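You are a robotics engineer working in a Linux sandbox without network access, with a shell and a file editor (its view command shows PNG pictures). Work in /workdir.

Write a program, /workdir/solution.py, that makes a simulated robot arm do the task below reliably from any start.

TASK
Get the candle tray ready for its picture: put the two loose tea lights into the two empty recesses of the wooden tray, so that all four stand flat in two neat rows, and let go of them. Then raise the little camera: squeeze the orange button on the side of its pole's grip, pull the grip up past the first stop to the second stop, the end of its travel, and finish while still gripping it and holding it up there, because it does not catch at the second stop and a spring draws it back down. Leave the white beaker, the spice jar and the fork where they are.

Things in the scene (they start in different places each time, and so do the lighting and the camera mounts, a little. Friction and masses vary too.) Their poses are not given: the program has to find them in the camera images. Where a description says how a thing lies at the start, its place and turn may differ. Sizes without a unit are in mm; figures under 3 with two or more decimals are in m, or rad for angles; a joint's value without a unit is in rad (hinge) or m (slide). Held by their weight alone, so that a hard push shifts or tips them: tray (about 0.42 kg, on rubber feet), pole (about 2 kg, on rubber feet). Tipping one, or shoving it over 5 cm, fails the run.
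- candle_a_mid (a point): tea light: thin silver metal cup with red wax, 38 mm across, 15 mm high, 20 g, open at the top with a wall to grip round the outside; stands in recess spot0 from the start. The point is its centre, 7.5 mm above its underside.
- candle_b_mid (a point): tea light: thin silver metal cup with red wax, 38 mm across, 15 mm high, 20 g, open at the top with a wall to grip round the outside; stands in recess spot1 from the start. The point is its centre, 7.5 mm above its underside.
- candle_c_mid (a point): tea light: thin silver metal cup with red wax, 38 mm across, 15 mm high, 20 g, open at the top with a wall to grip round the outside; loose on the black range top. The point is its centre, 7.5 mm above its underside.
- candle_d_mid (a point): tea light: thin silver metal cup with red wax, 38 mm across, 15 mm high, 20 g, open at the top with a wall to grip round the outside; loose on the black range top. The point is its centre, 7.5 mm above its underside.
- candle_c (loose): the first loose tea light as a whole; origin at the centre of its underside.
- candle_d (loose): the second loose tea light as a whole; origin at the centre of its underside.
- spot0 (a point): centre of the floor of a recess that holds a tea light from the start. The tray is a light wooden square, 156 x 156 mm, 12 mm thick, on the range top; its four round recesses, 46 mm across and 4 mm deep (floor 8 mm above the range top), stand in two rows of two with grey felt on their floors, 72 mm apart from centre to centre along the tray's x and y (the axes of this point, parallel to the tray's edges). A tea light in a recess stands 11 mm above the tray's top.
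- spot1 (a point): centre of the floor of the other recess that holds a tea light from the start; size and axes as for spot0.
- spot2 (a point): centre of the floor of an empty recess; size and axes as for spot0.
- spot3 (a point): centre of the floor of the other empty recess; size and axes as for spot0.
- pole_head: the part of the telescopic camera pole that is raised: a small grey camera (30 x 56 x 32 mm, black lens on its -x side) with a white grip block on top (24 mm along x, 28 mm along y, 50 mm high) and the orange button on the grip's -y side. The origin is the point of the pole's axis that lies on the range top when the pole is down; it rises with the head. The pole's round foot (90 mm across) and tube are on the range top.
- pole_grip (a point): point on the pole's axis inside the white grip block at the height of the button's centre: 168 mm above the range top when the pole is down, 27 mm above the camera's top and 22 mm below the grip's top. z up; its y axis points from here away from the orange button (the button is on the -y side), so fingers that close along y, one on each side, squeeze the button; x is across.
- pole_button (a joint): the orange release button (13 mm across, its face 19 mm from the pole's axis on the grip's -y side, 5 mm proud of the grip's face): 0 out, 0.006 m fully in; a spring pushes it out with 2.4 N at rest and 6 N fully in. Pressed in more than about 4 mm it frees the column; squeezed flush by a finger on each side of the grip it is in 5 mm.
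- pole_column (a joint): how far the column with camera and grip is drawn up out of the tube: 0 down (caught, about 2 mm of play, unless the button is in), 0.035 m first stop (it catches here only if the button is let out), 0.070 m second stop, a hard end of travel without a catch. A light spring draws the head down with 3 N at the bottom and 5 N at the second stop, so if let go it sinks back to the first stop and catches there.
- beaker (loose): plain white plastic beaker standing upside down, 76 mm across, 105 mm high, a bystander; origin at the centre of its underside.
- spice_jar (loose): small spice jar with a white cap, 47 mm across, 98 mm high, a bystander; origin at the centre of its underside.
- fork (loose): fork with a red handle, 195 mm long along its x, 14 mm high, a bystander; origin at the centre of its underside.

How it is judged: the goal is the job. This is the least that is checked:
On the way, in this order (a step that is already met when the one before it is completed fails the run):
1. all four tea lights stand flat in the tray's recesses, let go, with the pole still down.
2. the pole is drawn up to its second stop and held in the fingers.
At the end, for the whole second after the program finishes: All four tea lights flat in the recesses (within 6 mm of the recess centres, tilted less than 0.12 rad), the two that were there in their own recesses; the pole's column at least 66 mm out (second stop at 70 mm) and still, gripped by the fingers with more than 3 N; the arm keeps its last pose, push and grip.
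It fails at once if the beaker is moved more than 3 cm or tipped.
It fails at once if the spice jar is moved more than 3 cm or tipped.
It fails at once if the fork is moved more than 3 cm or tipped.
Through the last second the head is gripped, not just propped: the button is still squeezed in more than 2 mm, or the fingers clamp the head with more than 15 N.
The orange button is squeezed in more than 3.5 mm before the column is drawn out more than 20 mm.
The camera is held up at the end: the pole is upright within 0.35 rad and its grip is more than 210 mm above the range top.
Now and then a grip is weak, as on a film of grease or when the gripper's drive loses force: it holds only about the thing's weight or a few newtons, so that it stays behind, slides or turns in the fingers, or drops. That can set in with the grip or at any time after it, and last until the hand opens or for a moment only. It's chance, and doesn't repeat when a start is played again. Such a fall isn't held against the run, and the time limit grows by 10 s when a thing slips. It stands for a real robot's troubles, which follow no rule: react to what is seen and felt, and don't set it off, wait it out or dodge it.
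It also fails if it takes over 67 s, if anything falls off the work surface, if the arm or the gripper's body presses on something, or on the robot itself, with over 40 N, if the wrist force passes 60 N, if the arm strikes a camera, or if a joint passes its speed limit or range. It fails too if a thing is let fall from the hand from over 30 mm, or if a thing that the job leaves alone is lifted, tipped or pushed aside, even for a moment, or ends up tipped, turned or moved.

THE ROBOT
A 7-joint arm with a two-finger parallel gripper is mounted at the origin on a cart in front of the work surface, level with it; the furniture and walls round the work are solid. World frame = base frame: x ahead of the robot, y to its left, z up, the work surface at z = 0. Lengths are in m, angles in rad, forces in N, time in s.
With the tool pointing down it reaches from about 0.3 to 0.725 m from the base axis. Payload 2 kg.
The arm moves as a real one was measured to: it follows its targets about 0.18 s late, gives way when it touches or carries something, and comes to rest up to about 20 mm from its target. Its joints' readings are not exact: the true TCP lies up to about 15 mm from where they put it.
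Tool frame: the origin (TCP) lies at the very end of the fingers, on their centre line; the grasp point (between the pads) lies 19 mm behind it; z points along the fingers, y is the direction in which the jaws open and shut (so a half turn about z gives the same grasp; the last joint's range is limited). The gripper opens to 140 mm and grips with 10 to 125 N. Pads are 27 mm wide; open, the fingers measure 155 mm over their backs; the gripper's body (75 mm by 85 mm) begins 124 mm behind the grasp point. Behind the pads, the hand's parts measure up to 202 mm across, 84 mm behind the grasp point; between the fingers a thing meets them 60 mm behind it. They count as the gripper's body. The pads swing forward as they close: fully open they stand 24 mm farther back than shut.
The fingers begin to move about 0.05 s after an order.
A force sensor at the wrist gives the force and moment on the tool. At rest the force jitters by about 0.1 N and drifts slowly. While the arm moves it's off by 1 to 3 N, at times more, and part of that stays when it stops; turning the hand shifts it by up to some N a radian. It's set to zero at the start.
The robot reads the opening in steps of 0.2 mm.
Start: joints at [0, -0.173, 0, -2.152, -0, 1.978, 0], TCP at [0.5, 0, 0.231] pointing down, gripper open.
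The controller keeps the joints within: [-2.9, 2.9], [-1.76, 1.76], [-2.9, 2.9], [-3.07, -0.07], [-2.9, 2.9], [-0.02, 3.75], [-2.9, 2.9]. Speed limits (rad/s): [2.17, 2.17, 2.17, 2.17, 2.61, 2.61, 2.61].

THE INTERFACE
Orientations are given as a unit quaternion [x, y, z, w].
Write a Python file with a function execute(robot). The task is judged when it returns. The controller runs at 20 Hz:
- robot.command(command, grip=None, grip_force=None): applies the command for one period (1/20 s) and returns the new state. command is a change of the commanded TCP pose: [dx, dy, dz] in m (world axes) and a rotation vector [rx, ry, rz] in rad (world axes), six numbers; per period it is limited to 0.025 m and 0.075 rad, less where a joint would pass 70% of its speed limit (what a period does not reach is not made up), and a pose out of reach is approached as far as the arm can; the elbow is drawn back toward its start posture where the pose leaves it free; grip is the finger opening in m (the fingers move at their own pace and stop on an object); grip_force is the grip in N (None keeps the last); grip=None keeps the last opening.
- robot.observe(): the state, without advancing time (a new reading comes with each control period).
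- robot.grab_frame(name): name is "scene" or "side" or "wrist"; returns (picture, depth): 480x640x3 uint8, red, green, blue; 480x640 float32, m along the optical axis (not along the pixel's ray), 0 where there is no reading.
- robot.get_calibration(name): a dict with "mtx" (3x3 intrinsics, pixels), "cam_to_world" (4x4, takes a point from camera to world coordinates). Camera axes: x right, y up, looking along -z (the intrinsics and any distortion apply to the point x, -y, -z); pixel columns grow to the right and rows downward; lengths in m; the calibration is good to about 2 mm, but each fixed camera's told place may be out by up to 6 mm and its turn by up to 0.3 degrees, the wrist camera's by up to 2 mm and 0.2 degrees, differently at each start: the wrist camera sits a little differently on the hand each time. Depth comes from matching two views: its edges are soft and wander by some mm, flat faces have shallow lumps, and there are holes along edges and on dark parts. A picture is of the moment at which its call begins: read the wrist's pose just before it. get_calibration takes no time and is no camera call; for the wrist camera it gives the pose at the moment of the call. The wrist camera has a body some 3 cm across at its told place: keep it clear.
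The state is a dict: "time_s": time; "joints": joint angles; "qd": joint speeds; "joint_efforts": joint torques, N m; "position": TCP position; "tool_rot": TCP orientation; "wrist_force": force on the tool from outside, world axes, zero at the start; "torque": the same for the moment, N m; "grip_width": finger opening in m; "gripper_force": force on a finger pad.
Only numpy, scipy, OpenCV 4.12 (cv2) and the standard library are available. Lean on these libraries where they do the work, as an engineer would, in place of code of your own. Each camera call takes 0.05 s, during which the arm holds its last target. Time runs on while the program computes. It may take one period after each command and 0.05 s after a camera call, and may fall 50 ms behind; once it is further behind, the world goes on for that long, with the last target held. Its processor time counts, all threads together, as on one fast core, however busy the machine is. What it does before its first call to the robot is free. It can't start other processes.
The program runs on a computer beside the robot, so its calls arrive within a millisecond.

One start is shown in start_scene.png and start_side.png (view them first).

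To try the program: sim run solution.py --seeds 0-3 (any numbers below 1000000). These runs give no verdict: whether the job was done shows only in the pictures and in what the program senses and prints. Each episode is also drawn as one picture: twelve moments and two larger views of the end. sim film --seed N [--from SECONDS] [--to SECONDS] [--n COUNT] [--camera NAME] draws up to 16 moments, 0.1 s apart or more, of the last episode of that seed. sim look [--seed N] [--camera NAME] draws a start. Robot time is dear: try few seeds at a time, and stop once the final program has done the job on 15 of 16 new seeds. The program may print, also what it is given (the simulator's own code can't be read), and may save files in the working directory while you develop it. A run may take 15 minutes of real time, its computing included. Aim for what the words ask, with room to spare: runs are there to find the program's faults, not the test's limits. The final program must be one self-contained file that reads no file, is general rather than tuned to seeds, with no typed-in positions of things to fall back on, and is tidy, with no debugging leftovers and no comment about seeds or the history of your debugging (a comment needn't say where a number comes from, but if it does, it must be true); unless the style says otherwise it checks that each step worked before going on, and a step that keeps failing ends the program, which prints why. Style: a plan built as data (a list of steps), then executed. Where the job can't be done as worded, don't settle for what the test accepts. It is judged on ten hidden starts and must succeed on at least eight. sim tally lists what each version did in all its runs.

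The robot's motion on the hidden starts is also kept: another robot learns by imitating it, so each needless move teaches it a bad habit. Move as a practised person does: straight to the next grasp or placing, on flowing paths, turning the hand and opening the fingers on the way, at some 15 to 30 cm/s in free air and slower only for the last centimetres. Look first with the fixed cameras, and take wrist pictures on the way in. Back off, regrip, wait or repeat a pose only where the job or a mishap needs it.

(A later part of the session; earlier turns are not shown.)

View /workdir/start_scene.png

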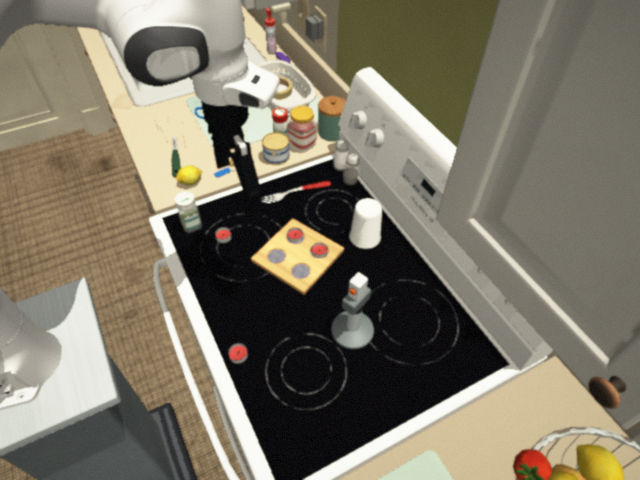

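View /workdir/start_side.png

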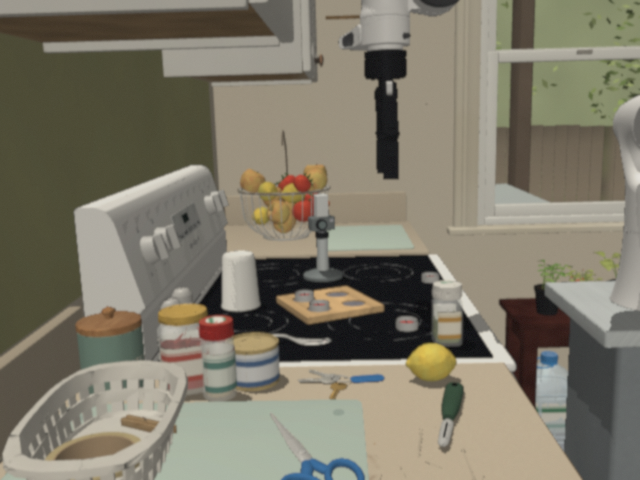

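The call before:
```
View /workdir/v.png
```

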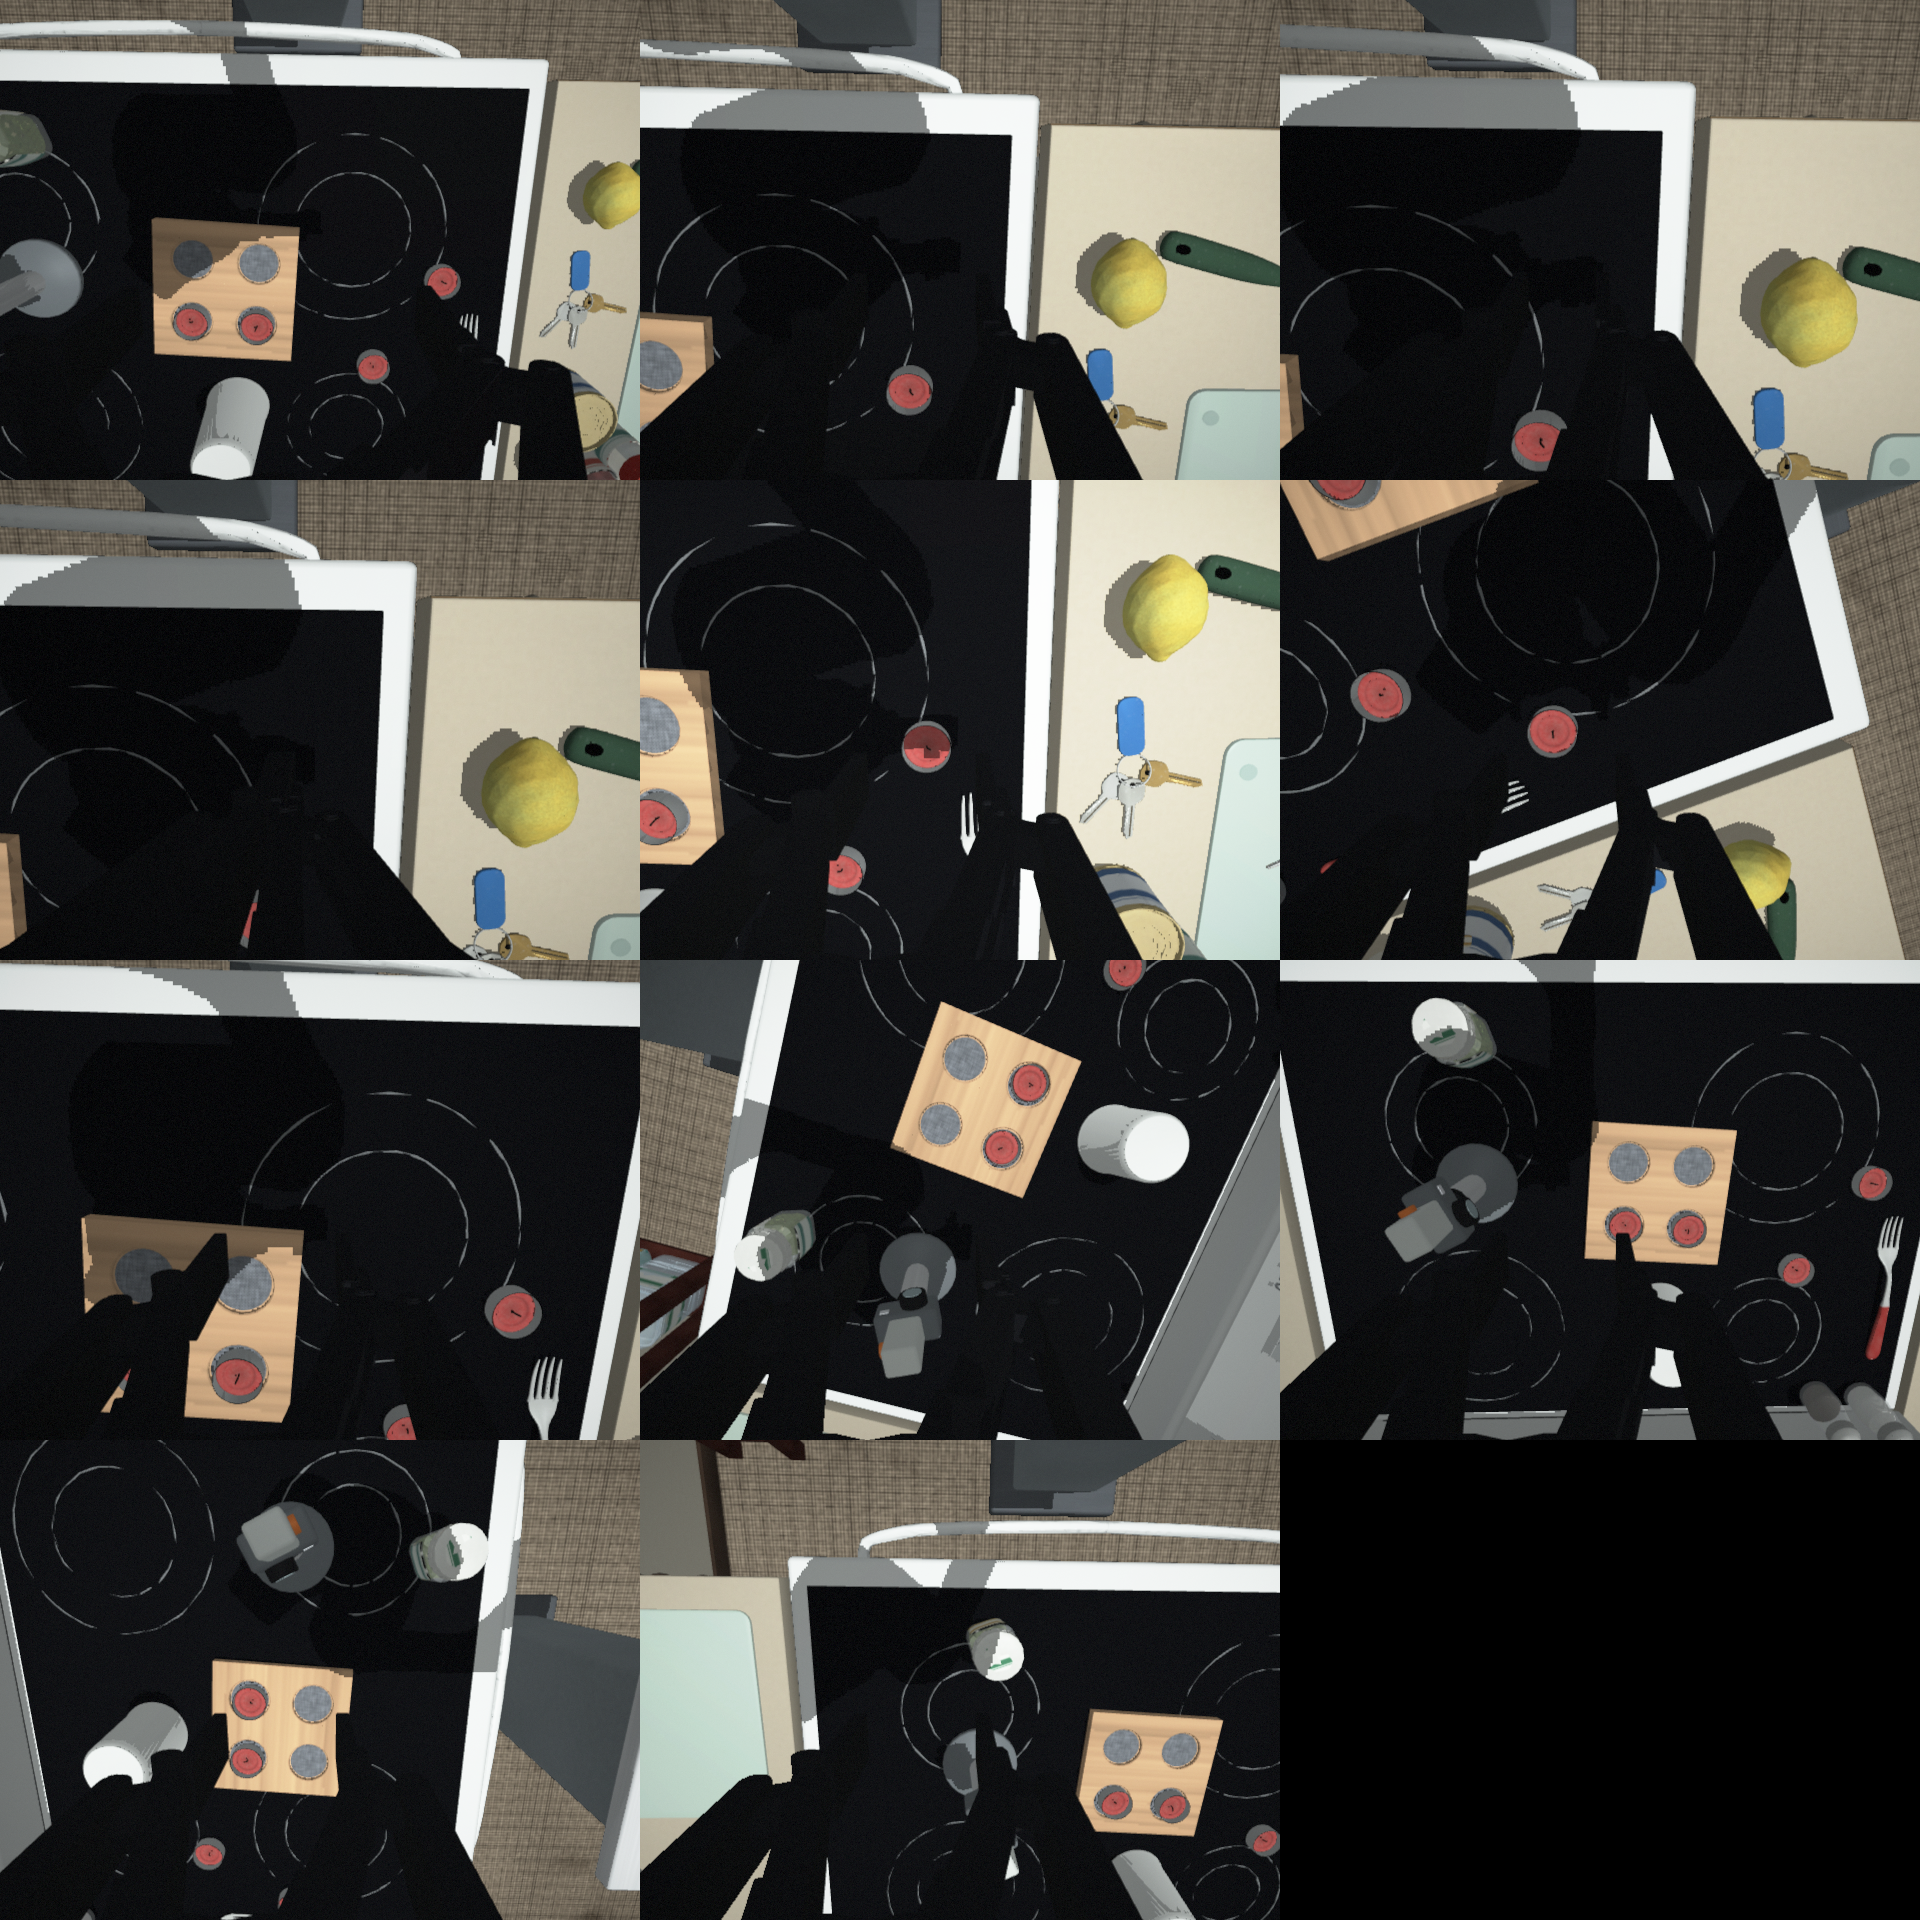

